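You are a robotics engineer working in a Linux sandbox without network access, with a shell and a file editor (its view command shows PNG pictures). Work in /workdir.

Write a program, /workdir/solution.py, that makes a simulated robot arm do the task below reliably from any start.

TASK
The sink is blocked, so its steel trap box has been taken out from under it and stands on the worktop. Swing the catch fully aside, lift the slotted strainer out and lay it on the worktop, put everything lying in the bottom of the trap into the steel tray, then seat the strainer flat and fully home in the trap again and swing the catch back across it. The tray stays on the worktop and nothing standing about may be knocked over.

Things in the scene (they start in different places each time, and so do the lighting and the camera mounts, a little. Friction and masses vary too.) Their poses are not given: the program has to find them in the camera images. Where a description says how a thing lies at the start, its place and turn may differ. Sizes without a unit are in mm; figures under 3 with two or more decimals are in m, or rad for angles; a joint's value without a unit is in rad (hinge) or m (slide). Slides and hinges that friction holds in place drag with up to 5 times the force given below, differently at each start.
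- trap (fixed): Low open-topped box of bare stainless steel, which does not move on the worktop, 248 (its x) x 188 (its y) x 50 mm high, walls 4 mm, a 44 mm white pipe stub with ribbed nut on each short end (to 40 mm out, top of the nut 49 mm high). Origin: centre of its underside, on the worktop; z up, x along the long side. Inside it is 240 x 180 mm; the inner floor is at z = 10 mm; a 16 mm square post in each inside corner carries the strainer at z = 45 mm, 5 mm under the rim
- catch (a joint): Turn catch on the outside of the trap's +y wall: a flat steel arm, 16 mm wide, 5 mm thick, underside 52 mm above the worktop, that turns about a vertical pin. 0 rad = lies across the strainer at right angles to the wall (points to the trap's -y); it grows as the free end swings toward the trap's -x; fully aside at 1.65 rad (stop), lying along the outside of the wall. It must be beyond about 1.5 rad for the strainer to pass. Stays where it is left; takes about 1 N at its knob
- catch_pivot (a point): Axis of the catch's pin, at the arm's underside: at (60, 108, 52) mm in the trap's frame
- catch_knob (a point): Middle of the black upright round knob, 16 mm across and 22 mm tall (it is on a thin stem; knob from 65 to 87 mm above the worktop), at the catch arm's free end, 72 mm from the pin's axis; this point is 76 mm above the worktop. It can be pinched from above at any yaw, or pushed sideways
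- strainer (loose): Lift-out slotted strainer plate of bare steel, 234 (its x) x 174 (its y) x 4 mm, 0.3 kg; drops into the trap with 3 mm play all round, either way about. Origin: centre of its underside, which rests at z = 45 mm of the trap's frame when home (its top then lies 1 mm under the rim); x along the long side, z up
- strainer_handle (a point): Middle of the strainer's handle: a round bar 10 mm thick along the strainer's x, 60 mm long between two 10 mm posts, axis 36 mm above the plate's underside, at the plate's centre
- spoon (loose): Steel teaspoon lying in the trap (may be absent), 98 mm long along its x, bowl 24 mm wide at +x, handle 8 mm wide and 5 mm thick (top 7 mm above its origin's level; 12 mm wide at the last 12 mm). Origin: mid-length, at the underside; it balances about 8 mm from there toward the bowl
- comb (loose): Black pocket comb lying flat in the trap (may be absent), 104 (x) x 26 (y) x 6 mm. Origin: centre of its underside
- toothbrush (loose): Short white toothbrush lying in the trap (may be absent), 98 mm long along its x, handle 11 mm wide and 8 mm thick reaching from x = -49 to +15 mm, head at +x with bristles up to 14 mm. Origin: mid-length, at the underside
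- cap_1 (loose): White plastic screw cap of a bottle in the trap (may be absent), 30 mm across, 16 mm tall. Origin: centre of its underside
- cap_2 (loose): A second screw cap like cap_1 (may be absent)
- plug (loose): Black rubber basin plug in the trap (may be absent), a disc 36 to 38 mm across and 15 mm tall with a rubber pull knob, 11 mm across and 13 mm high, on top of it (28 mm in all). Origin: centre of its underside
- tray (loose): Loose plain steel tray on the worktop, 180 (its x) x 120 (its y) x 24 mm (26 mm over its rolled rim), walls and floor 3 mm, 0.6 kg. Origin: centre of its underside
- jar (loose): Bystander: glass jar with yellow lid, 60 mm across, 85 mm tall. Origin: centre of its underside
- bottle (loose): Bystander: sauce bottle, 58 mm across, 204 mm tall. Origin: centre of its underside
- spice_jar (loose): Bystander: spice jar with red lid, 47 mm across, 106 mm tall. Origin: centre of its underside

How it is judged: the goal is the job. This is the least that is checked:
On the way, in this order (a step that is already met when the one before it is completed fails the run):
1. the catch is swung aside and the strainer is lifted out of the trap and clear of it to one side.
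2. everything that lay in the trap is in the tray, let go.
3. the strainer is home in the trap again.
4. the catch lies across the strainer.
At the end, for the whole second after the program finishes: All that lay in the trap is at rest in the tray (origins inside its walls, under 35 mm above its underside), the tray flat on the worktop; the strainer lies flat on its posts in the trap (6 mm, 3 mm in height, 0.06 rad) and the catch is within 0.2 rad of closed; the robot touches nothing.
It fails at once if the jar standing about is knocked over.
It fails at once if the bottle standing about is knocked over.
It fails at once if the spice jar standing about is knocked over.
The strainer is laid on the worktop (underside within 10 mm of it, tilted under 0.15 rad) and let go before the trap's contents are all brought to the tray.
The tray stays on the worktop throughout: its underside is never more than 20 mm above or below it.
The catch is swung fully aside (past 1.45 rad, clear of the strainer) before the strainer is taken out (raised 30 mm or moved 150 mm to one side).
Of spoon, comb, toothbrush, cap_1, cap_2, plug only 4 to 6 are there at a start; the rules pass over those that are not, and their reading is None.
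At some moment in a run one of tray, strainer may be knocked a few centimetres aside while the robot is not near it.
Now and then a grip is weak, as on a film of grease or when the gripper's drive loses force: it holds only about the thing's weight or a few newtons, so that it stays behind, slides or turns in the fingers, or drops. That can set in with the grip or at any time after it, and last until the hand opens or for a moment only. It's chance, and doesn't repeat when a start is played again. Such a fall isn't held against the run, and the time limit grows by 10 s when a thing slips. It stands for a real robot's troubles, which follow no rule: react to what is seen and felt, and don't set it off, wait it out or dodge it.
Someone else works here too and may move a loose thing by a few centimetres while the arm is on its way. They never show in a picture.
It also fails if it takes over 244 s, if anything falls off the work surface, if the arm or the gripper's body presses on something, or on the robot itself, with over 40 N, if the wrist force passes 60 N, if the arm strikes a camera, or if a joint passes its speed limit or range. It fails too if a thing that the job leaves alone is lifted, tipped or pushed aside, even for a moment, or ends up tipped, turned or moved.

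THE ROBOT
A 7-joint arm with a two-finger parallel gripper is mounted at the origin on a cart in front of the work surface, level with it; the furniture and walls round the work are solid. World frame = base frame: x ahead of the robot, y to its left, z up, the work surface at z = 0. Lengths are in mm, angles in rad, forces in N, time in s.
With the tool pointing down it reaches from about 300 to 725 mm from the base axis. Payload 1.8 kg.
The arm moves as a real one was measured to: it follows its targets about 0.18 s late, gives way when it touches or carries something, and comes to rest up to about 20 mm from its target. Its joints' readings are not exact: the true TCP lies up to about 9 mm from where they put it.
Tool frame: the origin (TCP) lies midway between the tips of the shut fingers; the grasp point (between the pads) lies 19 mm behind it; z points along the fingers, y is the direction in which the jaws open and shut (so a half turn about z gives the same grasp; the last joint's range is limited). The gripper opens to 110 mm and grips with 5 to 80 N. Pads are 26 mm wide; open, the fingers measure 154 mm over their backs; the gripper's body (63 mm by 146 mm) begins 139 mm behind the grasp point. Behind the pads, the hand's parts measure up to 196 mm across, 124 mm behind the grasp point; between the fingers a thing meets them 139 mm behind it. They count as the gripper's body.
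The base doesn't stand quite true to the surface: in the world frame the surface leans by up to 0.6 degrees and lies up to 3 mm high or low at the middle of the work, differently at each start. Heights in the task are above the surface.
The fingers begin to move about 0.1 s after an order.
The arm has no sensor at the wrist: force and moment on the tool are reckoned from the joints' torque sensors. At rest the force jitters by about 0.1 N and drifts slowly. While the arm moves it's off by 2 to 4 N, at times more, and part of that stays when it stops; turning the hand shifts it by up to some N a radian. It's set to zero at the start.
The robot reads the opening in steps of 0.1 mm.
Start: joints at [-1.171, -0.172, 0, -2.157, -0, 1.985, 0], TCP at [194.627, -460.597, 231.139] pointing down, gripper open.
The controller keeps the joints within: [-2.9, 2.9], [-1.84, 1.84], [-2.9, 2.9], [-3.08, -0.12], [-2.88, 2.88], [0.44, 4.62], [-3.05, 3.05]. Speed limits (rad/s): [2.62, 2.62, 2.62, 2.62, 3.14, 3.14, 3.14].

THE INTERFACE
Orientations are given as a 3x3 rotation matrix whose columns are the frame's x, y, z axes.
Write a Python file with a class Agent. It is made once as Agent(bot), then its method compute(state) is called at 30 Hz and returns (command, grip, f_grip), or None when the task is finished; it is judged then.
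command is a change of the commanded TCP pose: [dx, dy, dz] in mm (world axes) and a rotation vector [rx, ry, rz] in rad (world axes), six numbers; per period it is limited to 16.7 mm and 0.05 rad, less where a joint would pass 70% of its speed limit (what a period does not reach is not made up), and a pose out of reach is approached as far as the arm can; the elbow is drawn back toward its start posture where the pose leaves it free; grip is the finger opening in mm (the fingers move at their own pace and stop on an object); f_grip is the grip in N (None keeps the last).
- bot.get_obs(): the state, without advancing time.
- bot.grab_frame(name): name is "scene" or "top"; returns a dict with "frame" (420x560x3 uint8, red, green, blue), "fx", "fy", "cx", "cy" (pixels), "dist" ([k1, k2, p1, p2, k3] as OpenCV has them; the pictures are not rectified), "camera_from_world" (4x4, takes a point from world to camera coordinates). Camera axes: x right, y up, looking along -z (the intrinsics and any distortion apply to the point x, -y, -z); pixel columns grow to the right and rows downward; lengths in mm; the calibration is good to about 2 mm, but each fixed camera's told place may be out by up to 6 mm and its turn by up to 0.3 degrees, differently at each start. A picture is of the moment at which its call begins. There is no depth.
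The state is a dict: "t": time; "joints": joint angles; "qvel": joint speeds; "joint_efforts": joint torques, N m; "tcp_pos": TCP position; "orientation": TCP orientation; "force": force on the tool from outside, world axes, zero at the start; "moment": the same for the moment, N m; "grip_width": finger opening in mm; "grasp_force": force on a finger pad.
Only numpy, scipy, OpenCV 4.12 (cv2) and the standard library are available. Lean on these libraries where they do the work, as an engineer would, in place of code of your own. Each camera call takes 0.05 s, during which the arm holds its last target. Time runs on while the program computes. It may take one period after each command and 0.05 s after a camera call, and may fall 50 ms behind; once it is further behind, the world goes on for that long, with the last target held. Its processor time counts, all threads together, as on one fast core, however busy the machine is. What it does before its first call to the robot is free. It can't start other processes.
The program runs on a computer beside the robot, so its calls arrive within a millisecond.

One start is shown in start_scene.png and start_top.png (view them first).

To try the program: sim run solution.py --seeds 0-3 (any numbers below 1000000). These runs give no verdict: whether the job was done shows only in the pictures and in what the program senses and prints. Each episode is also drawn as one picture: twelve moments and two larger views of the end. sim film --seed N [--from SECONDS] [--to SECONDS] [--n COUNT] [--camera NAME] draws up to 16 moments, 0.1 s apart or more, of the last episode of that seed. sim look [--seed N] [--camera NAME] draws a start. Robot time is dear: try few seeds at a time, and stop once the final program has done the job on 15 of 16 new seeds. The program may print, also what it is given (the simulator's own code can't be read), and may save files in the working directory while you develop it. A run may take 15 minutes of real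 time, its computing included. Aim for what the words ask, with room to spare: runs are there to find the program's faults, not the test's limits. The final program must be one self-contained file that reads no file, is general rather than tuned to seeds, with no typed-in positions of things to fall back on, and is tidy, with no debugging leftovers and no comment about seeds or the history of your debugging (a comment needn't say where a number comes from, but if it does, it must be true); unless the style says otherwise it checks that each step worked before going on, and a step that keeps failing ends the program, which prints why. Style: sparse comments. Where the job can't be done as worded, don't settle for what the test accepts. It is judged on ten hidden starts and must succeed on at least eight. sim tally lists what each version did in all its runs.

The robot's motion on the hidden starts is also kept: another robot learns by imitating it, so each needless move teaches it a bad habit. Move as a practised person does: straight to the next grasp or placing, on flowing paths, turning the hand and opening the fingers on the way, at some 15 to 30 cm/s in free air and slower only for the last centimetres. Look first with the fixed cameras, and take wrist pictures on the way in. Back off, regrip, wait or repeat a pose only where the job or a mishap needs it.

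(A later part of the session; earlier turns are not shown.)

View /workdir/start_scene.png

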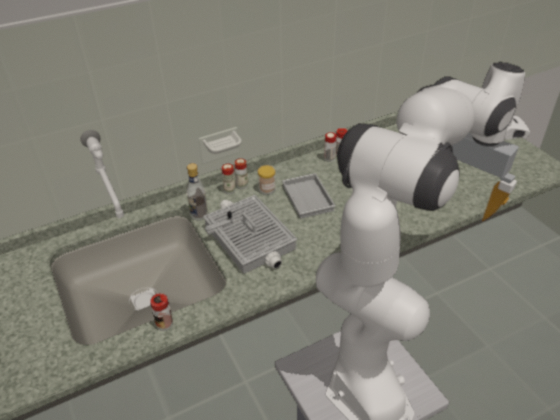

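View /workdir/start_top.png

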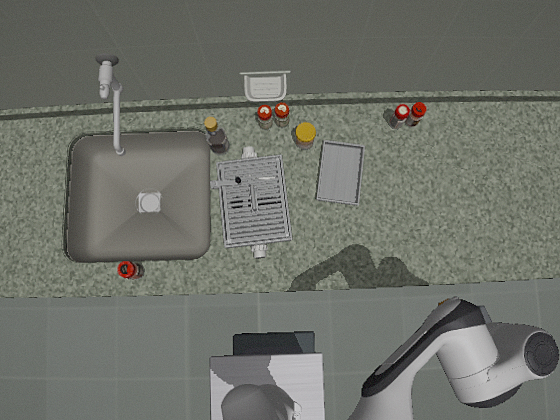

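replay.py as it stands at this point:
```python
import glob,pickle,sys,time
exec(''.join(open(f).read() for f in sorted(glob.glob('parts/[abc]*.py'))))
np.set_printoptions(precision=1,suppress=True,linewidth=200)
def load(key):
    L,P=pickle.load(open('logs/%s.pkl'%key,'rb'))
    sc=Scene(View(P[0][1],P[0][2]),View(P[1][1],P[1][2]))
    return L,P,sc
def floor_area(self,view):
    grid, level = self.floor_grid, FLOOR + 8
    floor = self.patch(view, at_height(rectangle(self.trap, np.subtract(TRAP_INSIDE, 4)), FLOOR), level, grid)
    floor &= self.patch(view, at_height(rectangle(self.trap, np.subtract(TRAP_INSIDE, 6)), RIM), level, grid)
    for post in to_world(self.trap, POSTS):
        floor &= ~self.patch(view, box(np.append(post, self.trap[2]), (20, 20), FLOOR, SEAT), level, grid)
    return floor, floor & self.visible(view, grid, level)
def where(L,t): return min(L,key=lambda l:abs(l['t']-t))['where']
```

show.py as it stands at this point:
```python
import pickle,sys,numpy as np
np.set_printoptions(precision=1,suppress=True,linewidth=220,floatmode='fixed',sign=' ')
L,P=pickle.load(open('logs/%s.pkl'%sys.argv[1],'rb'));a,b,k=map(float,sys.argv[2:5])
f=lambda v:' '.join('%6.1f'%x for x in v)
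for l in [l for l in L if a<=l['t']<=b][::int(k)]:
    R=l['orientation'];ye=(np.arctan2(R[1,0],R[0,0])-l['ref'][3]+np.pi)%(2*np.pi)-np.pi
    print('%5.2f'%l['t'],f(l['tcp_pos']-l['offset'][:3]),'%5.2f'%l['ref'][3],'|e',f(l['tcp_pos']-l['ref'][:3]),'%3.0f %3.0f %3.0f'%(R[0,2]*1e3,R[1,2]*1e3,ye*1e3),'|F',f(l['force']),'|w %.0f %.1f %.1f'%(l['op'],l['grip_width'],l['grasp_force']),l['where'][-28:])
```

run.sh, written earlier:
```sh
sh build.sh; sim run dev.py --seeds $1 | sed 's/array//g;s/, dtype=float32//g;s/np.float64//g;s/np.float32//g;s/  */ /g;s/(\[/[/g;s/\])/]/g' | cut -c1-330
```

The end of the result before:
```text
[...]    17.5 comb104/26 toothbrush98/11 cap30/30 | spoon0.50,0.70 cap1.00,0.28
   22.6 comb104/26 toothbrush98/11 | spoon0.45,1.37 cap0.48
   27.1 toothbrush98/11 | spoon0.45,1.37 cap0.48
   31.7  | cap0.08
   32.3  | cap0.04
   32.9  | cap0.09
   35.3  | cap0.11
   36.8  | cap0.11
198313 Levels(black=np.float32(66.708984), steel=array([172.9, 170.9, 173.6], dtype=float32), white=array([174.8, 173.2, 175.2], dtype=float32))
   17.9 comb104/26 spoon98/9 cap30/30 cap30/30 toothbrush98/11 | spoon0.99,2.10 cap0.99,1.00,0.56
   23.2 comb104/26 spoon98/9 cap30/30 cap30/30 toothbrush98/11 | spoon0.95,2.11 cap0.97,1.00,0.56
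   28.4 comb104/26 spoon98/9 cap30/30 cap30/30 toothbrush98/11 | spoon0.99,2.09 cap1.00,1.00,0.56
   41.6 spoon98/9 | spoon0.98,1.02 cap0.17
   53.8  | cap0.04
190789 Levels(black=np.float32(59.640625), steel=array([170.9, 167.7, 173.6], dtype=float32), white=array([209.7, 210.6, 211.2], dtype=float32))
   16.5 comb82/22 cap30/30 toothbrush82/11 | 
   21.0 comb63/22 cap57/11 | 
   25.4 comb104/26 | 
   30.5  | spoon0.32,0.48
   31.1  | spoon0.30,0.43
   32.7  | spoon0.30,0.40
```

```bash
cd /workdir; sh run.sh 15,24,26,27
```

```text
seed 15: ran (46.95 s, 0.22 s of it while the program computed)
 peaks (forces smoothed over 0.04 s; joint_speed as a share of its limit): {'wrist_N': 14.73, 'joint_speed': 0.55}; upsets: ['strainer knocked at 30.6 s']
 printed:
 knob 13.818 [ -5.42 113.44] 1.653802891199422 [-0.26 -2.97 0.11 0. ]
 touch [506.19 -43.39 49.5 -0.18] [505.38 -44.58 58. -0.18]
 bar 6.063000000000001 [-1.42 -0. -4.93] [ 0.99 -4.38 0.51 0. ] [0. 0.]
 laid -2.031061652914256
 items 11.7583 [('plug', 37, 37, True, [-63., 52.]), ('comb', 104, 26, True, [ 65., -30.]), ('cap', 30, 30, True, [ 3., 52.]), ('toothbrush', 98, 11, True, [-65., -30.])] [('spoon', [0.48, 1.44]), ('cap', [1. , 0.51])] True 0.99
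 grasp plug [452.29 17.67 14. -1.37] 55 5.5
 down [-2.57 -1.09 0.5 0. ]
 width 32.994 19.99876666115597
 strainer moved [ 486.26 -553.24 -0.18] True
 stretch [ 481.7 -560.83 -0.18] [ 486.26 -553.24 -0.18]
 placed [50. 0. 8.5 -2.75] -0.8934679654483837
 items 17.7083 [('comb', 104, 26, True, [ 65., -30.]), ('toothbrush', 98, 11, True, [-65., -30.]), ('cap', 30, 30, True, [ 3., 51.])] [('spoon', [0.5 , 0.69]), ('cap', [1. , 0.27])] True 0.99
 grasp cap [517.98 5.34 14. -1.96] 48 16.1
 down [-2.34 -1.18 -0.8 -0. ]
 width 26.649 19.989486811682582
 placed [50. 35. 8.5 -1.57] -0.7743014376935058
 items 22.5583 [('comb', 104, 26, True, [ 65., -30.]), ('toothbrush', 98, 11, True, [-65., -30.])] [('spoon', [0.47, 1.27]), ('cap', [0.29])] True 0.99
 grasp comb [563.5 -86.1 10. -1.81] 40 7.9
 down [-0.04 -2.78 0.31 0.01]
 width 23.547 20.050742301391438
 placed [-24. 0. 4.5 -3.14] -0.4136107075296529
 items 27.0417 [('toothbrush', 98, 11, True, [-64., -29.])] [('spoon', [0.45, 1.37]), ('cap', [0.52])] True 0.99
 grasp toothbrush [436.94 -60.96 10. -1.8 ] 29 14.1
 down [-1.67 -0.81 -0.72 -0. ]
 width 8.742 19.998513534665108
 placed [-24. -31. 4.5 -3.14] -0.36286659632163065
 items 32.0917 [] [('cap', [0.08])] True 0.99
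 strainer moved [ 551.2 -588.68 -0.17] True
 32.6 s, while trying to seat the strainer: the strainer has been moved
 touch [ 550.08 -599.37 7.07 -0.17] [ 550.88 -601.23 16.01 -0.17]
 bar 6.063000000000001 [ -3.57 3.28 -11.52] [ 0.99 -4.38 0.51 0. ] [-0.13 -0.17]
 inhand ([ 0.01, -0.85, 1.37], [15. , 0.96, 2.46], (0.1917808219178082)) [508.6 -59.89 98.58 -0.18]
 seat 1.4835395404883585 [ 5.3 -4.3]
 felt 1.4835395404883585 0.9824327913284492 [ 4.97 -1.48]
 knob 13.818 [62.32 29.48] -0.02950347734579928 [ 0.99 -4.38 0.51 0. ]
 log 192665
seed 24: ran (58.08 s, 0.26 s of it while the program computed)
 peaks (forces smoothed over 0.04 s; joint_speed as a share of its limit): {'wrist_N': 15.0, 'joint_speed': 0.52}; upsets: ['tray was moved 35 mm at 9.1 s', 'tray knocked at 26.7 s']
 printed:
 knob 13.818 [-12.73 114.8 ] 1.664036852976474 [ 8.3 -16.11 1.65 0. ]
 touch [579.47 -91.67 52.06 0. ] [579.9 -92.27 58. 0.01]
 bar 6.063000000000001 [-1.96 -0. -5.56] [ 7.8 -15.04 4.51 0. ] [0. 0.]
 tray moved [ 524.2 -443.39 0.05] False
 laid -3.1969746835825603
 items 11.9083 [('plug', 37, 37, True, [-67., 53.]), ('comb', 104, 26, True, [-70., -28.]), ('spoon', 98, 9, True, [ 69., -33.]), ('cap', 30, 30, True, [ 4., 53.])] [('spoon', [0.98, 2.01]), ('cap', [0.99, 0.26])] True 0.98
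 grasp plug [512.14 -40.08 14. 1.57] 51 4.6
 down [-2.46 -0.83 -0.73 -0.01]
 width 32.853 19.99453514814377
 strainer moved [ 467.94 -605.23 0. ] True
 stretch [ 461.27 -609.93 0.01] [ 467.94 -605.23 0. ]
 placed [50. 0. 8.5 0.39] -0.9397553259539126
 items 18.025 [('comb', 104, 26, True, [-70., -29.]), ('spoon', 98, 9, True, [ 69., -33.]), ('cap', 30, 30, True, [ 4., 53.])] [('spoon', [0.97, 1.99]), ('cap', [0.99, 0.26])] True 0.98
 grasp cap [583.36 -39.44 14. 1.37] 48 15.2
 down [-2.4 -0.93 0.2 -0. ]
 width 26.649 19.98973712325096
 placed [50. 35. 8.5 1.57] -0.8293663871884434
 items 23.375 [('comb', 104, 26, True, [-70., -29.]), ('spoon', 98, 9, True, [ 69., -33.])] [('spoon', [0.98, 2.02]), ('cap', [0.17])] True 0.98
 grasp spoon [ 647.71 -120.2 10. 1.77] 27 10.5
 down [-1.4 -0.22 0.28 -0. ]
 width 5.4990000000000006 20.207032322650775
 placed [-19. -31. 4.5 -0. ] 17.078021613947246
 strainer moved [ 467.03 -674.04 -0.27] True
 tray moved [ 557.21 -547.15 -0.23] True
 placed [-19. 31. 4.5 0. ] 0.20331440117558586
 items 33.425 [('comb', 104, 26, True, [-71., -28.])] [('cap', [0.14])] True 0.98
 grasp comb [514.65 -91.45 10. -1.75] 40 6.9
 down [-3.01 -3.42 4.08 0.01]
 width 0.42300000000000004 0.2267638702323893
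 38.8 s, while trying to bring a thing to the tray: the fingers found no comb
 items 38.7583 [('comb', 104, 26, True, [-69., -28.])] [('cap', [0.18])] True 0.98
 grasp comb [516.84 -91.59 10. -1.77] 44 7.5
 down [ 0.73 -0.88 -0.61 -0. ]
 width 23.688000000000002 19.589299075305462
 placed [-54. 0. 4.5 -0. ] -0.1707979952359544
 items 44.3083 [] [('cap', [0.02])] True 0.98
 touch [ 458.6 -680.27 6.81 -0.27] [ 463.14 -684.67 15.67 -0.27]
 bar 6.063000000000001 [ -0.55 3.81 -13.3 ] [ 7.8 -15.04 4.51 0. ] [-0.17 -0.19]
 inhand ([ 2.63, -0.21, 0.53], [2.39, 1.15, 1.99], (0.2642857142857143)) [ 578.45 -108.88 110.32 0. ]
 seat 2.11381685725042 [ 1.58 -4.81]
 felt 2.11381685725042 0.5260495879400153 [-2.11 0.4 ]
 knob 13.818 [63.31 36.06] -0.04594307546985967 [ 7.8 -15.04 4.51 0. ]
 log 189697
seed 26: ran (66.78 s, 0.33 s of it while the program computed)
 peaks (forces smoothed over 0.04 s; joint_speed as a share of its limit): {'wrist_N': 10.0, 'joint_speed': 0.53}; upsets: ['tray knocked at 48.9 s']
 printed:
 knob 13.818 [-10.42 109.66] 1.594405531533856 [14.2 -0.28 1.45 0. ]
 touch [551.96 36.44 48.19 0.08] [551.79 35.54 58. 0.08]
 bar 6.063000000000001 [-0.06 -0. -5.11] [15.57 -2.39 0.73 0. ] [0. 0.]
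 laid 0.9278210672055716
 items 10.725 [('plug', 37, 37, True, [-63., 52.]), ('plug', 49, 22, np.False_, [-2., -5.]), ('cap', 30, 30, True, [64., 51.]), ('cap', 30, 30, True, [-3., 52.]), ('cap', 34, 11, np.False_, [-72., 1.]), ('spoon', 98, 9, False, [ 75., -33.])] [('spoon', [0.99, 1.94])] False 0.89
 grasp plug [484.87 82.17 14. -1.37] 51 5.9
 down [-2.61 -2.35 -0.37 0.01]
 width 32.994 19.998528831638396
 stretch [ 550.26 -196.12 0.08] [ 551.07 -191.01 0.07]
 placed [50. 0. 8.5 -2.75] -1.1329403806794538
 items 16.2083 [('comb', 104, 26, True, [ -1., -33.]), ('cap', 30, 30, True, [64., 51.]), ('cap', 30, 30, True, [-2., 52.]), ('toothbrush', 98, 11, True, [-74., -31.]), ('spoon', 98, 9, True, [ 74., -35.])] [('spoon', [0.99, 2.1 ])] True 0.89
 grasp spoon [627.15 11.56 10. -1.31] 23 7.5
 down [-1.05 -0.25 0.3 -0. ]
 width 5.4990000000000006 20.319085147348233
 21.8 s, while trying to bring a thing to the tray: it slipped out of the fingers
 items 21.8083 [('comb', 104, 26, True, [ -1., -33.]), ('cap', 30, 30, True, [-2., 52.]), ('cap', 30, 30, True, [64., 50.]), ('toothbrush', 98, 11, True, [-74., -31.]), ('spoon', 98, 9, True, [ 74., -35.])] [('spoon', [0.98, 1.98])] True 0.89
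 grasp spoon [627.72 11.44 10. -1.34] 23 7.2
 down [ 0.07 -0.26 0.22 0. ]
 width 3.5250000000000004 20.010579929430605
 placed [-19. -31. 4.5 -3.14] 0.26486797265057405
 items 27.625 [('comb', 104, 26, True, [ -1., -32.]), ('cap', 30, 30, True, [-2., 52.]), ('cap', 30, 30, True, [64., 51.]), ('toothbrush', 98, 11, True, [-74., -30.])] [] True 0.89
 grasp cap [545.16 87.31 14. -1.77] 48 11.5
 down [-1.91 -1.69 -0.4 -0. ]
 width 25.239 19.998874960583635
 placed [50. 35. 8.5 -4.71] -1.1695330133954354
 items 33.9417 [('comb', 104, 26, True, [ -1., -33.]), ('cap', 30, 30, True, [64., 51.]), ('toothbrush', 98, 11, True, [-74., -30.])] [] True 0.89
 grasp cap [611.26 91.7 14. -1.96] 48 6.0
 down [-1.5 -0.94 -0.61 -0. ]
 width 25.239 19.99877706170082
 placed [ 50. -35. 8.5 -4.71] 10.131158952748788
 items 40.0583 [('comb', 104, 26, True, [ -1., -32.]), ('toothbrush', 98, 11, True, [-75., -31.])] [] True 0.89
 grasp toothbrush [481.49 29.01 10. -1.63] 29 6.8
 down [-1.17 -1.36 -1.44 -0. ]
 width 7.332000000000001 20.331166465039132
 placed [ 6. 31. 4.5 -3.14] -0.37007267784334985
 items 45.9417 [('comb', 104, 26, True, [ -1., -32.])] [] True 0.89
 grasp comb [553.44 3.54 10. -1.47] 44 42.0
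 down [-1.21 -1.3 -0.85 -0. ]
 width 21.996000000000002 20.224623770773178
 tray moved [ 255.79 -454.02 1.57] False
 placed [-24. 0. 4.5 -3.14] -0.17826931865783457
 items 53.2167 [] [] True 0.89
 touch [ 549.69 -195.6 4.84 0.07] [ 550.33 -195.81 12.76 0.07]
 bar 2.8200000000000003 [ 0.26 -0. -5.29] [15.57 -2.39 0.73 0. ] [0. 0.]
 inhand ([-5.11, 0.33, -0.61], [2.59, 1.17, 2.11], (0.24489795918367346)) [550.96 23.71 98.23 0.08]
 seat 2.3437305767053545 [ 4.87 -0.13]
 felt 2.3437305767053545 0.2958430823463658 [-3.04 -0.95]
 knob 13.677000000000001 [58.06 35.22] 0.02669662867957367 [15.57 -2.39 0.73 0. ]
 log 195658
seed 27: ran (47.39 s, 0.29 s of it while the program computed)
 peaks (forces smoothed over 0.04 s; joint_speed as a share of its limit): {'wrist_N': 13.38, 'joint_speed': 0.45}; upsets: ['tray was moved 32 mm at 1.4 s']
 printed:
 knob 13.818 [-16.03 113.23] 1.6394338491217892 [ 4.19 -4.08 0.59 0. ]
 touch [518.2 -56.15 54.03 -0.07] [518.32 -57.31 58. -0.07]
 bar 6.063000000000001 [-1.69 -0. -6.28] [ 1.17 -1.27 5.38 0. ] [0. 0.]
 tray moved [ 473.01 -281.83 0.57] True
 laid -1.6620128796944078
 items 11.475 [('comb', 104, 26, True, [ 66., -29.]), ('cap', 30, 30, True, [-64., 49.]), ('cap', 30, 30, True, [-0., 49.]), ('toothbrush', 98, 11, True, [-65., -31.]), ('spoon', 98, 9, True, [ 5., -32.])] [('spoon', [0.94, 2.03])] True 0.9
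 grasp cap [521.42 -8.33 14. 1.37] 48 10.4
 down [-2.7 -1.65 -0.3 -0.01]
 width 26.649 19.992326734936796
 strainer moved [ 493.69 -526.3 0.13] True
 stretch [ 486.12 -529.74 0.13] [ 493.69 -526.3 0.13]
 placed [50. 0. 8.5 0.39] -1.3313729133508145
 items 16.7917 [('comb', 104, 26, True, [ 66., -29.]), ('toothbrush', 98, 11, True, [-65., -31.]), ('cap', 30, 30, True, [-64., 49.]), ('spoon', 98, 9, True, [-37., 6.])] [('spoon', [0.99, 1.2 ])] True 0.9
 grasp toothbrush [451.55 -84.22 10. 1.56] 29 13.3
 down [-2.45 -0.2 -1.7 -0. ]
 width 8.742 20.05333434910881
 placed [-24. -31. 4.5 -0. ] -1.0193511464437623
 items 20.975 [('comb', 104, 26, True, [ 66., -29.]), ('cap', 30, 30, True, [-64., 49.]), ('spoon', 98, 9, True, [ 5., -32.])] [('spoon', [0.94, 2.03])] True 0.9
 grasp comb [582.06 -80.73 10. 1.61] 40 7.6
 down [-1.18 -0.18 0.28 -0. ]
 width 23.547 20.001364278659253
 placed [-14. 0. 4.5 0. ] -1.2583098977823903
 items 25.4583 [('spoon', 98, 9, True, [ 5., -32.]), ('cap', 30, 30, True, [-63., 48.])] [('spoon', [0.95, 2.03])] True 0.9
 grasp spoon [521.17 -84.72 10. 1.65] 27 42.0
 down [-2.48 -0.62 -0.53 -0. ]
 width 5.4990000000000006 20.295166450669058
 placed [-19. 31. 4.5 -0. ] -1.1885238956999693
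 items 29.9417 [('cap', 30, 30, True, [-64., 49.])] [] True 0.9
 grasp cap [457.75 -4.29 14. 1.96] 48 6.5
 down [-3.48 -1.04 0.57 -0.01]
 width 26.649 19.99836957984371
 placed [ 50. -35. 8.5 1.18] -0.9621865559908285
 items 34.6917 [] [] True 0.9
 touch [ 486.67 -529.05 2.69 0.13] [ 486.05 -529.69 10.42 0.12]
 bar 6.063000000000001 [-0.93 -0. -4.33] [ 1.17 -1.27 5.38 0. ] [0. 0.]
 inhand ([ 3.4 , 0.58, -0.68], [2.58, 1.09, 2.2 ], (0.20689655172413793)) [518.21 -67.62 97.83 -0.06]
 seat 0.10570076596346212 [-0.37 -0.37]
 knob 13.959000000000001 [60.44 32.76] -0.005833584858578153 [ 1.17 -1.27 5.38 0. ]
 log 195273
seed 15 drawn, picture: /workdir/pics/film_51_15.png
seed 24 drawn, picture: /workdir/pics/film_51_24.png
seed 26 drawn, picture: /workdir/pics/film_51_26.png
seed 27 drawn, picture: /workdir/pics/film_51_27.png
4 run
```

```bash
cd /workdir; cat > ends.py <<'E'
import sys,cv2,numpy as np
ims=[cv2.imread(f) for f in sys.argv[1:]]
ims=[np.hstack([cv2.resize(i[765:1035,130:560],None,fx=1.3,fy=1.3,interpolation=cv2.INTER_CUBIC),cv2.resize(i[790:1000,760:1060],(400,351),interpolation=cv2.INTER_CUBIC)]) for i in ims]
while len(ims)%2: ims.append(ims[0]*0)
cv2.imwrite('/tmp/a.png',np.vstack([np.hstack(ims[i:i+2]) for i in range(0,len(ims),2)]))
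E
python ends.py pics/film_51_{15,24,26,27}.png; cat > t11.py <<'E'
from replay import *
np.set_printoptions(precision=1)
for key in sys.argv[1:]:
    L,P,sc=load(key); print(key)
    i=max(k for k,l in enumerate(L) if 'lay_strainer/lower' in l['where'])
    for l in L[i-2:i+12:2]: print('  lay %.2f'%l['t'],l['tcp_pos'],l['force'],round(l['grip_width'],1),(l['orientation'][:2,2]*1000).round())
    i=max(k for k,l in enumerate(L) if 'grip_strainer/close' in l['where'])
    for l in L[i-6:i+14:3]: print('  regrip %.2f'%l['t'],l['tcp_pos'],l['force'],round(l['grip_width'],1),(l['orientation'][:2,2]*1000).round())
E
python t11.py 190734 197806 195658
```

View /tmp/a.png

```text
190734
  lay 10.04 [ 703.7 -305.5    9.8] [ 1.9  1.8 -1. ] 6.1 [ 2. -0.]
  lay 10.11 [ 704.2 -305.6    9.5] [0.6 2.3 2.9] 6.1 [4. 0.]
  lay 10.22 [ 704.4 -305.5    9.5] [1.6 1.8 3.1] 6.1 [5. 1.]
  lay 10.29 [ 704.6 -305.4    9.8] [2.5 1.9 0.1] 15.2 [6. 1.]
  lay 10.36 [ 705.  -305.2   10.3] [2.3 1.9 0.1] 36.0 [6. 1.]
  lay 10.43 [ 705.2 -305.    11.6] [ 2.2  2.4 -0.2] 43.6 [7. 1.]
  lay 10.49 [ 704.3 -304.8   15.3] [ 2.5  3.1 -1. ] 45.4 [4. 0.]
  regrip 39.44 [ 703.9 -304.6    9. ] [1.3 2.2 0.3] 46.0 [ 2. -1.]
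  regrip 39.54 [ 703.9 -304.5    9. ] [1.4 2.3 0.4] 20.0 [ 2. -1.]
  regrip 39.64 [ 704.1 -304.2    9. ] [1.8 2.3 0.5] 6.1 [ 2. -0.]
  regrip 39.74 [ 704.1 -304.2    9. ] [1.7 2.4 0.5] 6.1 [ 2. -0.]
  regrip 39.84 [ 704.1 -304.2    9. ] [1.7 2.5 0.3] 6.1 [2. 0.]
  regrip 39.94 [ 703.4 -303.7    9.8] [ 2.3  1.8 -3.2] 6.1 [1. 2.]
  regrip 40.04 [ 701.2 -302.4   16.1] [ 2.   1.1 -4.1] 6.1 [-7.  5.]
197806
  lay 10.03 [ 484.6 -223.4    7.9] [ 2.1 -1.1 -2.3] 6.1 [-8.  0.]
  lay 10.09 [ 485.6 -224.1    7.7] [ 3.2 -1.1 -2.2] 6.1 [-3. -0.]
  lay 10.26 [ 487.  -224.9    7.8] [ 1.  -0.6 -0.1] 11.0 [ 3. -1.]
  lay 10.32 [ 487.4 -225.     8.6] [ 2.4 -1.1  0.9] 31.7 [ 4. -2.]
  lay 10.39 [ 488.  -225.2    9.6] [ 2.6 -1.4 -0.5] 42.4 [ 6. -2.]
  lay 10.46 [ 488.5 -225.3   10.8] [ 2.8 -1.1 -0.9] 45.1 [ 8. -3.]
  lay 10.53 [ 487.9 -224.6   13.9] [ 2.3 -1.7 -2.4] 45.8 [ 7. -1.]
  regrip 35.96 [ 483.5 -224.5    7.5] [ 1.5 -0.1  1. ] 46.0 [-3.  1.]
  regrip 36.06 [ 483.6 -225.     7.5] [ 2.  -0.9 -0.2] 20.0 [-2. -0.]
  regrip 36.16 [ 483.5 -225.4    7.5] [ 2.  -1.   0.3] 6.1 [-2. -1.]
  regrip 36.26 [ 483.5 -225.4    7.5] [ 1.8 -0.7  1.5] 6.1 [-3. -2.]
  regrip 36.36 [ 483.5 -225.4    7.5] [ 2.2 -1.2 -0.7] 6.1 [-3. -2.]
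  regrip 36.46 [ 483.4 -225.2    8.5] [ 2.1 -0.8 -4.4] 6.1 [-3. -2.]
  regrip 36.56 [ 481.6 -224.2   15.5] [ 1.8 -1.1 -4.8] 6.1 [-7.  3.]
195658
  lay 10.54 [ 565.  -197.8    6.9] [-1.1  2.6 -1.9] 6.1 [-5. -0.]
  lay 10.61 [ 565.6 -198.4    6.8] [ 0.2  2.3 -0.4] 6.1 [-2. -0.]
  lay 10.72 [ 566.3 -198.6    6.8] [-1.6  2.8  3.2] 6.1 [ 1. -0.]
  lay 10.79 [ 566.5 -198.7    7.1] [-0.1  1.7 -0.8] 15.2 [ 2. -0.]
  lay 10.86 [ 567.1 -198.9    8.2] [-0.6  0.9 -1. ] 36.0 [ 3. -1.]
  lay 10.93 [ 568.  -199.1   10.1] [-0.7  1.4 -1.7] 43.6 [ 6. -1.]
  lay 10.99 [ 568.2 -198.8   13.9] [-0.4  2.  -2.9] 45.4 [ 7. -1.]
  regrip 56.38 [ 565.9 -199.5    7. ] [-0.8  0.4 -0.4] 41.2 [-2. -2.]
  regrip 56.48 [ 565.8 -199.7    6.9] [-0.4  1.  -0.5] 10.0 [-2. -3.]
  regrip 56.58 [ 565.8 -199.7    6.9] [-0.7  1.5  0.4] 3.0 [-2. -3.]
  regrip 56.68 [ 565.7 -199.7    6.8] [-0.6  1.4 -0.2] 2.8 [-2. -2.]
  regrip 56.78 [ 565.8 -199.7    7. ] [ 0.   0.9 -2. ] 2.8 [-2. -2.]
  regrip 56.88 [ 565.9 -199.3    8. ] [ 0.1  1.4 -4.9] 2.8 [-2. -2.]
  regrip 56.98 [ 564.5 -198.    15.1] [ 0.1  0.8 -7.8] 2.8 [-4.  3.]
```

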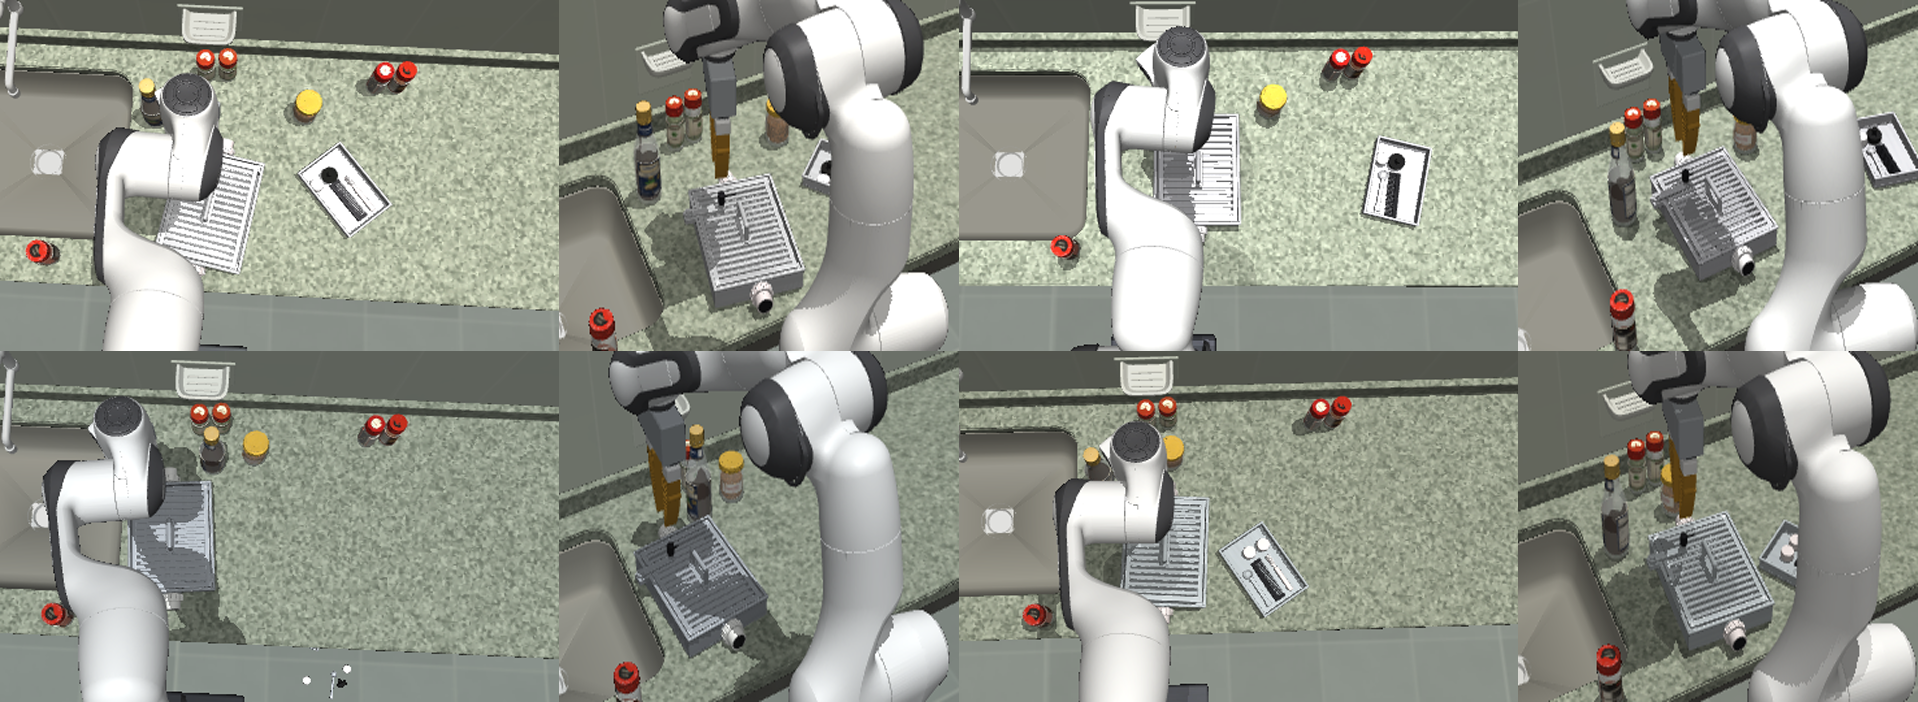

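```bash
cd /workdir; sim film --seed 26 --from 48.6 --to 53.4 --n 12 --camera top; sim tally | tail -3; python - <<'E'
from replay import *
L,P,sc=load('195658'); print(sc.trap, sc.tray)
E
python show.py 195658 48 53.5 8
```

```text
picture: /workdir/pics/part_1_26.png
version 10, dev.py: 4 runs, on seeds 6,15,24-25; peak wrist force 14 N, highest fall 10 mm
version 11, dev.py: 4 runs, on seeds 15,24,26-27; peak wrist force 15 N, highest fall 800 mm
The program as it stands hasn't run.
[551.8  35.5   0.1] [ 488.6 -439.3    1.4]
48.01  540.6  -46.8   75.7 -1.50 |e   -2.0   -1.4    0.7   2  -2   1 |F    0.3    1.0   -0.7 |w 44 44.0 0.0 h_next/pick/lower/until/tick
48.27  552.3   -4.1   64.6 -1.47 |e   -0.3   -3.5   -2.3   7  -1   2 |F   -0.5    1.5    1.3 |w 44 44.0 0.0 t/fetch_next/pick/lower/tick
48.54  552.2    2.4   18.3 -1.47 |e   -1.2   -0.4    0.3  -4   5  -2 |F    1.2    0.1   -1.7 |w 44 44.0 0.0 t/fetch_next/pick/lower/tick
48.86  552.8    1.8   10.0 -1.47 |e   -0.6   -1.0    0.7  -4   1  -0 |F    0.4    0.7    3.7 |w 0 39.2 2.0 ersist/fetch_next/pick/close
49.12  555.6    1.9   10.7 -1.47 |e    2.2   -0.9    1.5   5  -0   1 |F    0.3    0.4    2.0 |w 0 22.0 20.2 /fetch_next/place/until/tick
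49.39  551.9    0.9   30.0 -1.47 |e   -1.5   -1.9   -0.2  -7  -3  -4 |F    0.1    0.7   -3.1 |w 0 22.0 20.0 /fetch_next/place/until/tick
49.66  552.6  -11.8   72.7 -1.48 |e    0.9   -3.4   -1.2   7  -5   0 |F   -0.3    1.3   -0.9 |w 0 22.0 20.0 /fetch_next/place/until/tick
50.03  540.3  -85.6   75.4 -1.52 |e    1.8   10.5    0.3   1  -2   2 |F    1.7    1.4   -1.8 |w 0 22.0 20.0 place/stand_aside/until/tick
50.30  535.7 -120.6  109.0 -1.53 |e    0.6   -5.3   -1.3  -3  -4  -6 |F    1.0    0.8   -1.4 |w 0 22.0 20.0 place/stand_aside/until/tick
50.57  515.1 -163.9  125.7 -1.53 |e   -1.9   -4.4    0.7   2  -2   3 |F    0.1    0.6    0.8 |w 0 22.0 20.0 place/stand_aside/until/tick
50.83  490.0 -223.3  124.9 -1.53 |e   -0.8   -0.1   -0.1  -1  -1  -2 |F   -1.1   -0.6   -0.6 |w 0 22.0 20.0 place/stand_aside/until/tick
51.15  483.5 -237.3  125.0 -1.53 |e   -0.9    1.3   -0.0  -2  -1  -2 |F   -0.3    1.5   -1.2 |w 0 22.0 20.0 /fetch_next/place/until/tick
51.42  472.4 -251.4  123.9 -1.53 |e   -1.2   -1.3   -1.1  -5   0   5 |F    1.6    0.6   -0.9 |w 0 22.0 20.0 /fetch_next/place/until/tick
51.73  420.3 -306.8  125.3 -1.54 |e    0.8    0.3    0.3  -2   2   2 |F    1.4    1.2   -1.5 |w 0 22.0 20.0 _next/place/lower/until/tick
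52.00  366.4 -361.8  125.7 -1.55 |e   -1.7   -0.5    0.7  -0   3  -3 |F    0.7    0.2   -0.8 |w 0 22.0 20.0 _next/place/lower/until/tick
52.27  315.8 -413.3  124.5 -1.56 |e   -0.9    2.2    0.4   3   2  -1 |F    1.3    0.3    1.2 |w 0 22.0 20.0 _next/place/lower/until/tick
52.53  269.1 -463.9   87.0 -1.57 |e    1.5    3.2   -0.7  11   2  -3 |F   -2.6   -0.2   -0.4 |w 0 22.0 20.0 /fetch_next/place/lower/tick
52.80  247.8 -486.0   30.2 -1.57 |e    0.2    2.3   -0.5  -7   2  -3 |F    0.2    0.2   -1.5 |w 0 22.0 20.0 /fetch_next/place/lower/tick
53.07  247.6 -486.9    6.1 -1.57 |e    0.4    1.6   -1.4  -8   4   2 |F    0.7    0.9   -0.3 |w 0 22.0 20.0 /fetch_next/place/lower/tick
53.38  248.1 -489.3    6.1 -1.57 |e    0.9   -0.7   -0.1   0   1  -1 |F   -1.1    0.8   -0.7 |w 34 33.4 0.0 ack/grip_strainer/until/tick
```

View /workdir/pics/part_1_26.png

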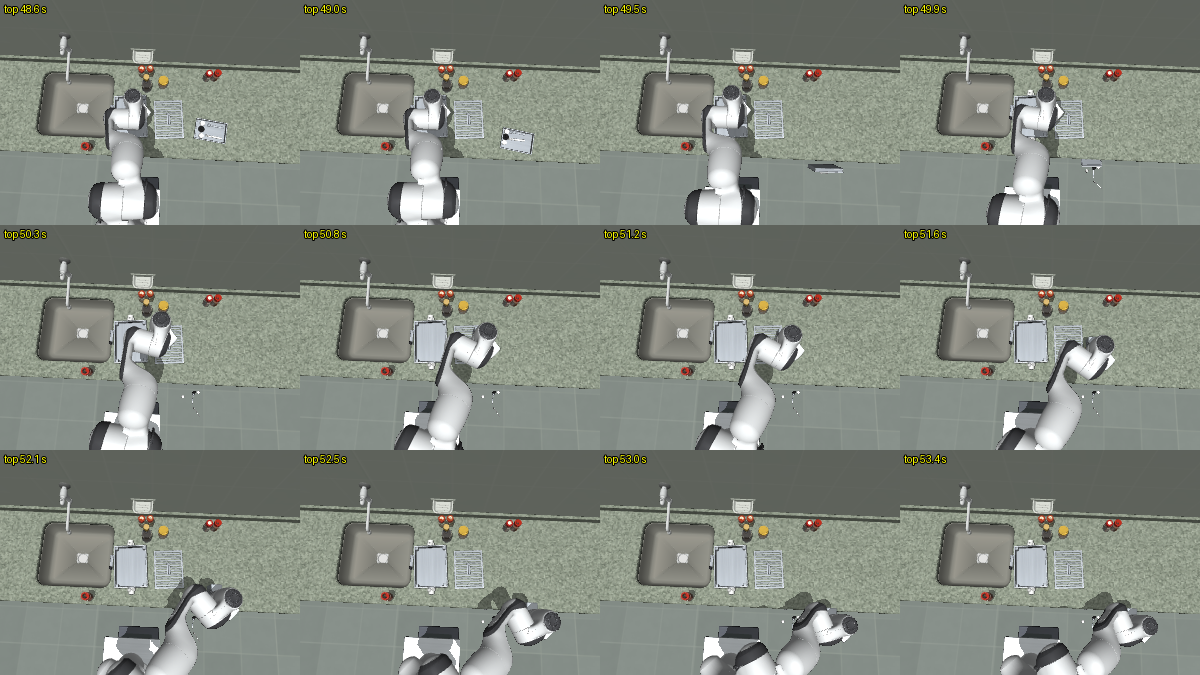

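```bash
cd /workdir; cat > t12.py <<'E'
from replay import *
np.set_printoptions(precision=1)
def knob_centre(v,p):
    # dark blob centroid near projected knob
    c=v.project(p)[0]; im=v.image.max(-1); 
    for _ in range(3):
        g=np.mgrid[-7:7.1:.25,-7:7.1:.25][::-1].transpose(1,2,0)+c
        s=sample(im,g); lo=s.min(); hi=np.percentile(s,50)
        w=np.clip((lo+0.45*(hi-lo)-s)/(0.2*(hi-lo)),0,1)*(np.linalg.norm(g-c,axis=-1)<6)
        c=(g*w[...,None]).sum((0,1))/w.sum()
    return c
ims=[];D=[]
for f in sorted(glob.glob('starts/*.pkl')):
    s=pickle.load(open(f,'rb')); v=View(s['top'],s['obs']); w=View(s['scene'],s['obs']); sc=Scene(v,w)
    w.eye=w.eye-sc.side_shift
    p=at_height(knob_place(sc.trap,sc.catch),76)
    a=v.locate(knob_centre(v,p),76); b=w.locate(knob_centre(w,p),76)
    print(f[-7:-4],sc.side_shift,'top',a-p[:2],'side',b-p[:2],'diff',b-a); D.append(np.r_[a-p[:2],b-a,sc.side_shift])
    if f[-6:-4] in('01','22','15','11','20','06'):
        px=w.project(box(sc.trap,TRAP,0,RIM,LIP)); c=px.mean(0).astype(int)
        im=cv2.resize(s['scene']['frame'][c[1]-45:c[1]+45,c[0]-52:c[0]+52,::-1],None,fx=6,fy=6,interpolation=cv2.INTER_CUBIC)
        for q in np.vstack([px,w.project(p),w.project(at_height(rectangle(sc.trap,PLATE),49))]): cv2.circle(im,tuple(((q-c+[52.5,45.5])*6).astype(int).tolist()),2,(0,0,255),-1)
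        ims.append(im)
print(np.mean(D,0),np.std(D,0))
cv2.imwrite('/tmp/a.png',np.vstack([np.hstack(ims[:3]),np.hstack(ims[3:])]))
E
python t12.py
```

View /tmp/a.png

```text
s00 [-8.2 -4.6 -5.5] top [-0.1 -0. ] side [-0.3  1.5] diff [-0.2  1.6]
s01 [ 2.6 -0.6  2.6] top [ 0.6 -0.1] side [-0.9  0.2] diff [-1.6  0.3]
s02 [-3.2  5.4 -5.5] top [-1.2 -1.9] side [-3.8  1.7] diff [-2.5  3.6]
s03 [3.9 5.9 1.3] top [-0.2 -0.2] side [-2.9  0.7] diff [-2.7  0.9]
s04 [6.5 1.2 5.5] top [ 0.1 -0.6] side [-6.4  2.8] diff [-6.5  3.4]
s05 [7.1 5.1 4.8] top [ 0.  -0.4] side [-9.6  1.3] diff [-9.6  1.7]
s06 [8.5 4.8 6. ] top [1.  0.3] side [-2.8  1.3] diff [-3.9  1.1]
s07 [-4.9 -1.5 -4.3] top [-0.9 -0.8] side [-1.3  0.6] diff [-0.4  1.4]
s08 [ 6.6 -2.2  7.3] top [ 1.2 -2.5] side [-1.2  4.1] diff [-2.4  6.5]
s09 [-4.3  0.7 -4.5] top [ 0.2 -0.9] side [-0.7  1.9] diff [-0.9  2.8]
s10 [ 1.  -1.6  1.7] top [0.8 1.4] side [-2.4  2.1] diff [-3.2  0.7]
s11 [ 0.7  1.8 -0.1] top [-0.2 -0.7] side [-3.9  1.9] diff [-3.7  2.5]
s12 [ 1.9 -7.6  4.9] top [0.5 0.9] side [-1.9  1.9] diff [-2.5  1. ]
s13 [-0.9 -5.5  1.5] top [4.2 0.5] side [-2.1  1.8] diff [-6.3  1.3]
s14 [2.4 1.1 1.8] top [0.1 0.7] side [-1.8  1.4] diff [-1.8  0.7]
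s15 [-5.5 -5.4 -2.8] top [ 0.5 -0.4] side [0.7 0.6] diff [0.2 1. ]
s16 [ 2.4  7.8 -1.1] top [ 0.5 -0.1] side [1.7 1.2] diff [1.2 1.2]
s17 [6.1 1.7 4.6] top [2.9 0.8] side [0.6 3.6] diff [-2.3  2.9]
s18 [-0.6 -7.5  2.7] top [ 0.8 -1.4] side [-4.1  0.8] diff [-4.9  2.2]
s19 [-4.6 -4.4 -2.7] top [1.  1.3] side [-7.3  2.1] diff [-8.3  0.8]
s20 [ 4.  -1.6  4.7] top [-0.9  1.4] side [-3.8  1.9] diff [-2.9  0.6]
s21 [ 4.3 -5.2  5.7] top [1.2 0. ] side [-4.4  1.6] diff [-5.6  1.6]
s22 [-8.8  1.1 -8.7] top [ 0.5 -0.4] side [1.3 2.6] diff [0.8 3. ]
s23 [0.8 1.5 0. ] top [2.2 0.3] side [-2.2  1. ] diff [-4.4  0.6]
[ 0.6 -0.1 -3.1  1.8  0.7 -0.4  0.8] [1.2 1.  2.7 1.4 4.8 4.3 4.3]
```

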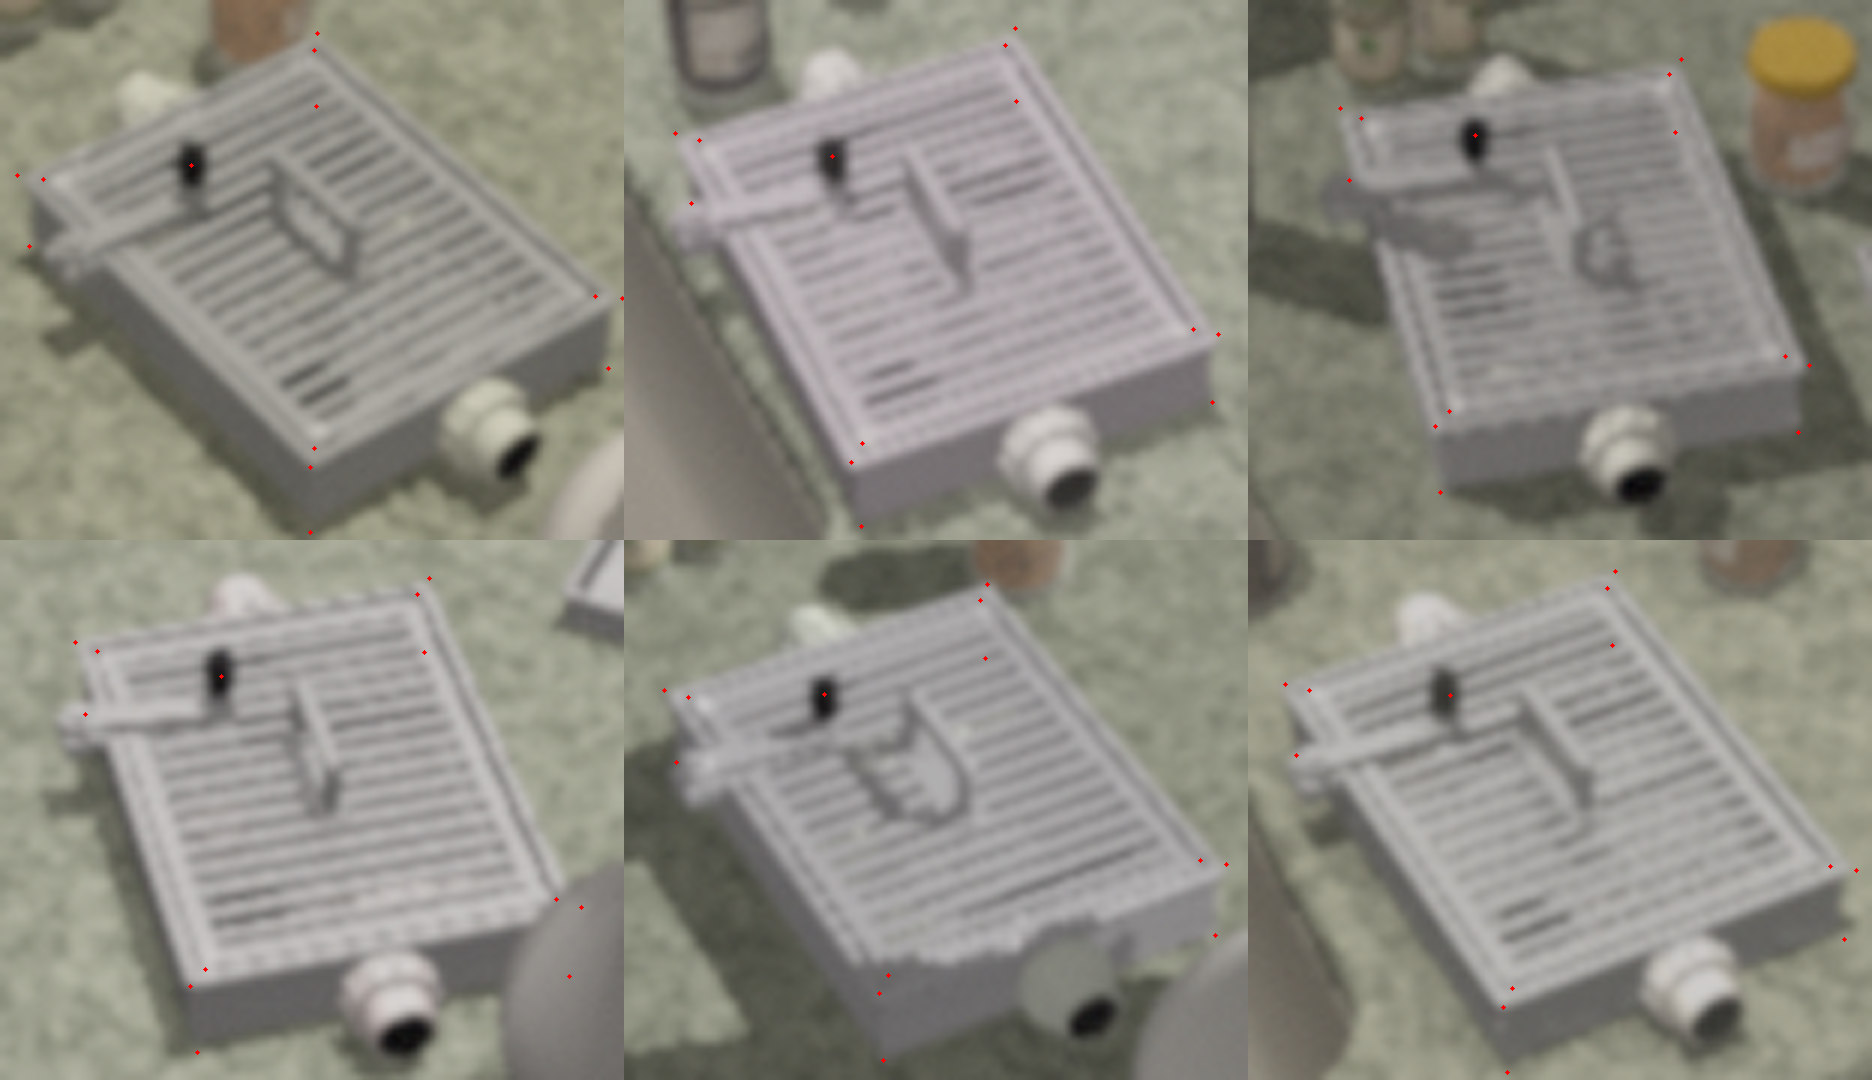

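```bash
cd /workdir; cat > t13.py <<'E'
import pickle,numpy as np,sys
from scipy.ndimage import gaussian_filter1d as gf
np.set_printoptions(precision=1,suppress=True,linewidth=200)
X=[];Y=[];E=[]
for key in ['192665','189697','195658','195273','190789','198313','197806']:
    L,P=pickle.load(open('logs/%s.pkl'%key,'rb'))
    t=np.array([l['t'] for l in L]); T=np.arange(t[0],t[-1],1/30)
    I=lambda a:np.array([np.interp(T,t,c) for c in np.array(a).T]).T
    from scipy.interpolate import CubicSpline
    ref=CubicSpline(t,np.array([l['ref'][:3] for l in L]))(T); pos=CubicSpline(t,np.array([l['tcp_pos'] for l in L]))(T); bias=I([l['bias'][:3] for l in L])
    free=I([[np.linalg.norm(l['force'])<7 and 'close' not in l['where'].split('/')[-1] and 'swing_catch/tick' not in l['where'] and 'feel' not in l['where']] for l in L])[:,0]>.99
    free=gf(free*1.,3)>.97
    e=pos-ref; v=np.gradient(gf(ref,1,axis=0),axis=0)*30; a=np.gradient(v,axis=0)*30
    fb=bias-0.3*e-0.1*np.gradient(e,axis=0)*30
    d=e-gf(np.roll(fb,6,0),2,axis=0)
    r=ref[:,:2]/np.linalg.norm(ref[:,:2],axis=1)[:,None]
    loc=lambda u:np.c_[(u[:,:2]*r).sum(1),u[:,1]*r[:,0]-u[:,0]*r[:,1],u[:,2]]
    hp=lambda u:u-gf(u,20,axis=0)
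    ok=free&(np.abs(a).max(1)<2500)&(np.abs(e).max(1)<8)
    X.append(hp(np.c_[loc(np.roll(a,-3,0))/1000,loc(a)/1000,loc(np.roll(a,3,0))/1000,loc(v)/200,np.tanh(loc(v)/20)])[ok]);Y.append(hp(loc(d))[ok]);E.append(loc(e)[ok])
X=np.vstack(X);Y=np.vstack(Y);E=np.vstack(E)
print('rms e',E.std(0),'d',Y.std(0))
for name,c in [('all',range(15)),('a,v',[3,4,5,9,10,11]),('a',[3,4,5]),('a+',[0,1,2]),('a-',[6,7,8]),('v',[9,10,11])]:
    B=np.linalg.lstsq(X[:,c],Y,rcond=None)[0]; print(name,(Y-X[:,c]@B).std(0).round(2).tolist()); print(B.T)
E
python t13.py; python show.py 189697 34.6 36.6 2 | cut -c1-100
```

```text
rms e [1.3 1.8 1.5] d [1.4 1.7 1.6]
all [1.0, 1.33, 1.2]
[[-1.6  0.7  0.   2.4 -0.7 -0.6 -0.2  0.3 -1.2  3.9  0.2 -0.2 -0.9 -0.3  0.9]
 [ 3.  -0.1 -0.7 -5.1  2.9  0.5  5.9 -0.8  0.4 -0.2  2.3 -1.7 -0.3 -0.3  0.7]
 [ 0.2  1.1 -2.1 -0.9 -1.1  1.8  6.   1.   0.2 -2.1 -0.2 -2.7  0.4  0.5  1.5]]
a,v [1.18, 1.39, 1.35]
[[ 0.7  0.1 -1.1  2.6 -0.1  0.2]
 [ 1.6  2.1  0.2  0.3  1.9  0.1]
 [ 2.9  0.2  0.8  0.4  0.2  1.1]]
a [1.28, 1.55, 1.41]
[[ 0.9  0.1 -1.2]
 [ 1.6  2.2  0.2]
 [ 3.3  0.3  0.8]]
a+ [1.34, 1.67, 1.53]
[[-2.   0.1 -0.2]
 [ 1.   0.7 -0.1]
 [ 2.2  0.3 -0.6]]
a- [1.23, 1.52, 1.34]
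[[ 3.   0.2 -1.4]
 [ 2.4  2.4  0.2]
 [ 4.1  0.4  1. ]]
v [1.27, 1.52, 1.48]
[[ 2.8 -0.1  0.1]
 [ 0.2  1.9  0.2]
 [ 0.2  0.2  1.3]]
34.62  532.6 -353.7   76.7 -0.80 |e    1.7    3.7    1.7  -1   1  -1 |F   -1.6   -1.1   -1.1 |w 40 4
34.69  530.1 -336.5   76.6 -0.87 |e    0.4    2.3    1.6  -3  -1  -1 |F   -1.4   -1.8    0.2 |w 40 4
34.76  528.3 -318.7   76.5 -0.94 |e   -0.2    1.5    1.5  -4  -4  -1 |F   -0.9   -1.2   -0.1 |w 40 4
34.83  527.3 -299.9   76.2 -1.00 |e   -0.1    1.6    1.2  -3  -4  -2 |F   -0.3   -0.6   -0.2 |w 40 4
34.89  526.3 -281.0   75.7 -1.07 |e    0.1    1.9    0.7  -2  -3  -2 |F   -2.3   -0.5   -1.2 |w 40 4
34.96  524.6 -262.9   75.3 -1.13 |e   -0.4    1.4    0.3  -1  -3  -1 |F   -0.1    0.3    0.2 |w 40 4
35.02  522.2 -245.8   75.1 -1.20 |e   -1.6   -0.1    0.1  -3  -4  -0 |F   -0.5   -0.7   -0.5 |w 40 4
35.09  520.1 -228.4   75.0 -1.27 |e   -2.5   -1.4    0.0  -5  -6  -0 |F   -1.3   -0.0    0.2 |w 40 4
35.16  519.2 -209.5   75.0 -1.33 |e   -2.2   -1.1    0.0  -5  -6  -0 |F    0.1    1.3   -0.1 |w 40 4
35.23  519.1 -189.4   74.9 -1.40 |e   -1.1    0.4   -0.1  -3  -3  -0 |F   -0.9    1.3   -0.3 |w 40 4
35.29  518.3 -169.8   74.7 -1.47 |e   -0.7    1.3   -0.3  -1  -1   1 |F   -1.2    1.3   -0.5 |w 40 4
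35.36  516.5 -152.1   74.5 -1.53 |e   -1.4    0.5   -0.5  -1  -0   2 |F    0.0    1.7   -1.2 |w 40 4
35.42  514.3 -136.4   74.5 -1.60 |e   -2.4   -1.7   -0.5  -3  -3   4 |F   -0.9    1.7   -0.3 |w 40 4
35.49  513.1 -122.1   74.7 -1.65 |e   -2.6   -3.1   -0.3  -4  -4   6 |F   -0.1    1.7    0.0 |w 40 4
35.56  513.2 -109.5   74.2 -1.70 |e   -1.7   -2.9   -0.6  -2  -3   7 |F   -1.2    1.9    1.1 |w 40 4
35.62  514.2 -100.8   70.2 -1.73 |e   -0.2   -2.9   -1.7   3  -4   9 |F    0.6    4.2    1.7 |w 40 4
35.69  514.1  -96.5   61.3 -1.75 |e    0.1   -3.4   -2.6   7  -4  11 |F    0.7    2.3    1.3 |w 40 4
35.76  512.7  -95.1   49.0 -1.75 |e   -1.2   -4.0   -2.3   6  -4  11 |F    0.3    1.8    0.7 |w 40 4
35.83  511.2  -94.8   36.1 -1.75 |e   -2.7   -4.1   -0.8   1  -3  10 |F   -1.5    1.6   -0.2 |w 40 4
35.89  510.6  -94.5   24.8 -1.75 |e   -3.3   -3.7    0.6  -4  -2   9 |F    0.2    0.8   -1.2 |w 40 4
35.96  510.4  -94.1   16.4 -1.75 |e   -3.5   -3.4    0.4  -8  -1   7 |F   -0.1    2.8   -1.6 |w 40 4
36.08  514.2  -94.8   16.0 -1.75 |e    0.3   -4.0    2.0  -0  -3   6 |F    1.2    2.3    1.5 |w 0 40
36.14  515.0  -94.8   15.3 -1.75 |e    1.1   -4.0    1.3   2  -3   5 |F    0.2    1.8    4.5 |w 0 40
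36.21  515.4  -94.9   15.5 -1.75 |e    1.5   -4.1    1.5   3  -4   5 |F   -0.2    2.1    2.4 |w 0 25
36.27  515.4  -94.9   15.6 -1.75 |e    1.5   -4.1    1.6   3  -4   5 |F   -0.6    1.8    1.0 |w 0 7.
36.34  515.4  -94.9   15.6 -1.75 |e    1.5   -4.1    1.6   3  -4   5 |F   -0.3    1.6    0.4 |w 0 1.
36.41  515.4  -94.8   15.6 -1.75 |e    1.5   -4.1    1.6   3  -4   5 |F   -0.1    2.0    0.2 |w 0 0.
36.48  515.3  -94.9   15.6 -1.75 |e    1.4   -4.1    1.5   3  -4   5 |F   -0.0    1.9    0.1 |w 40 0
36.54  515.3  -94.9   15.5 -1.75 |e    1.4   -4.1    1.5   3  -4   5 |F   -0.0    2.1    0.2 |w 40 0
```

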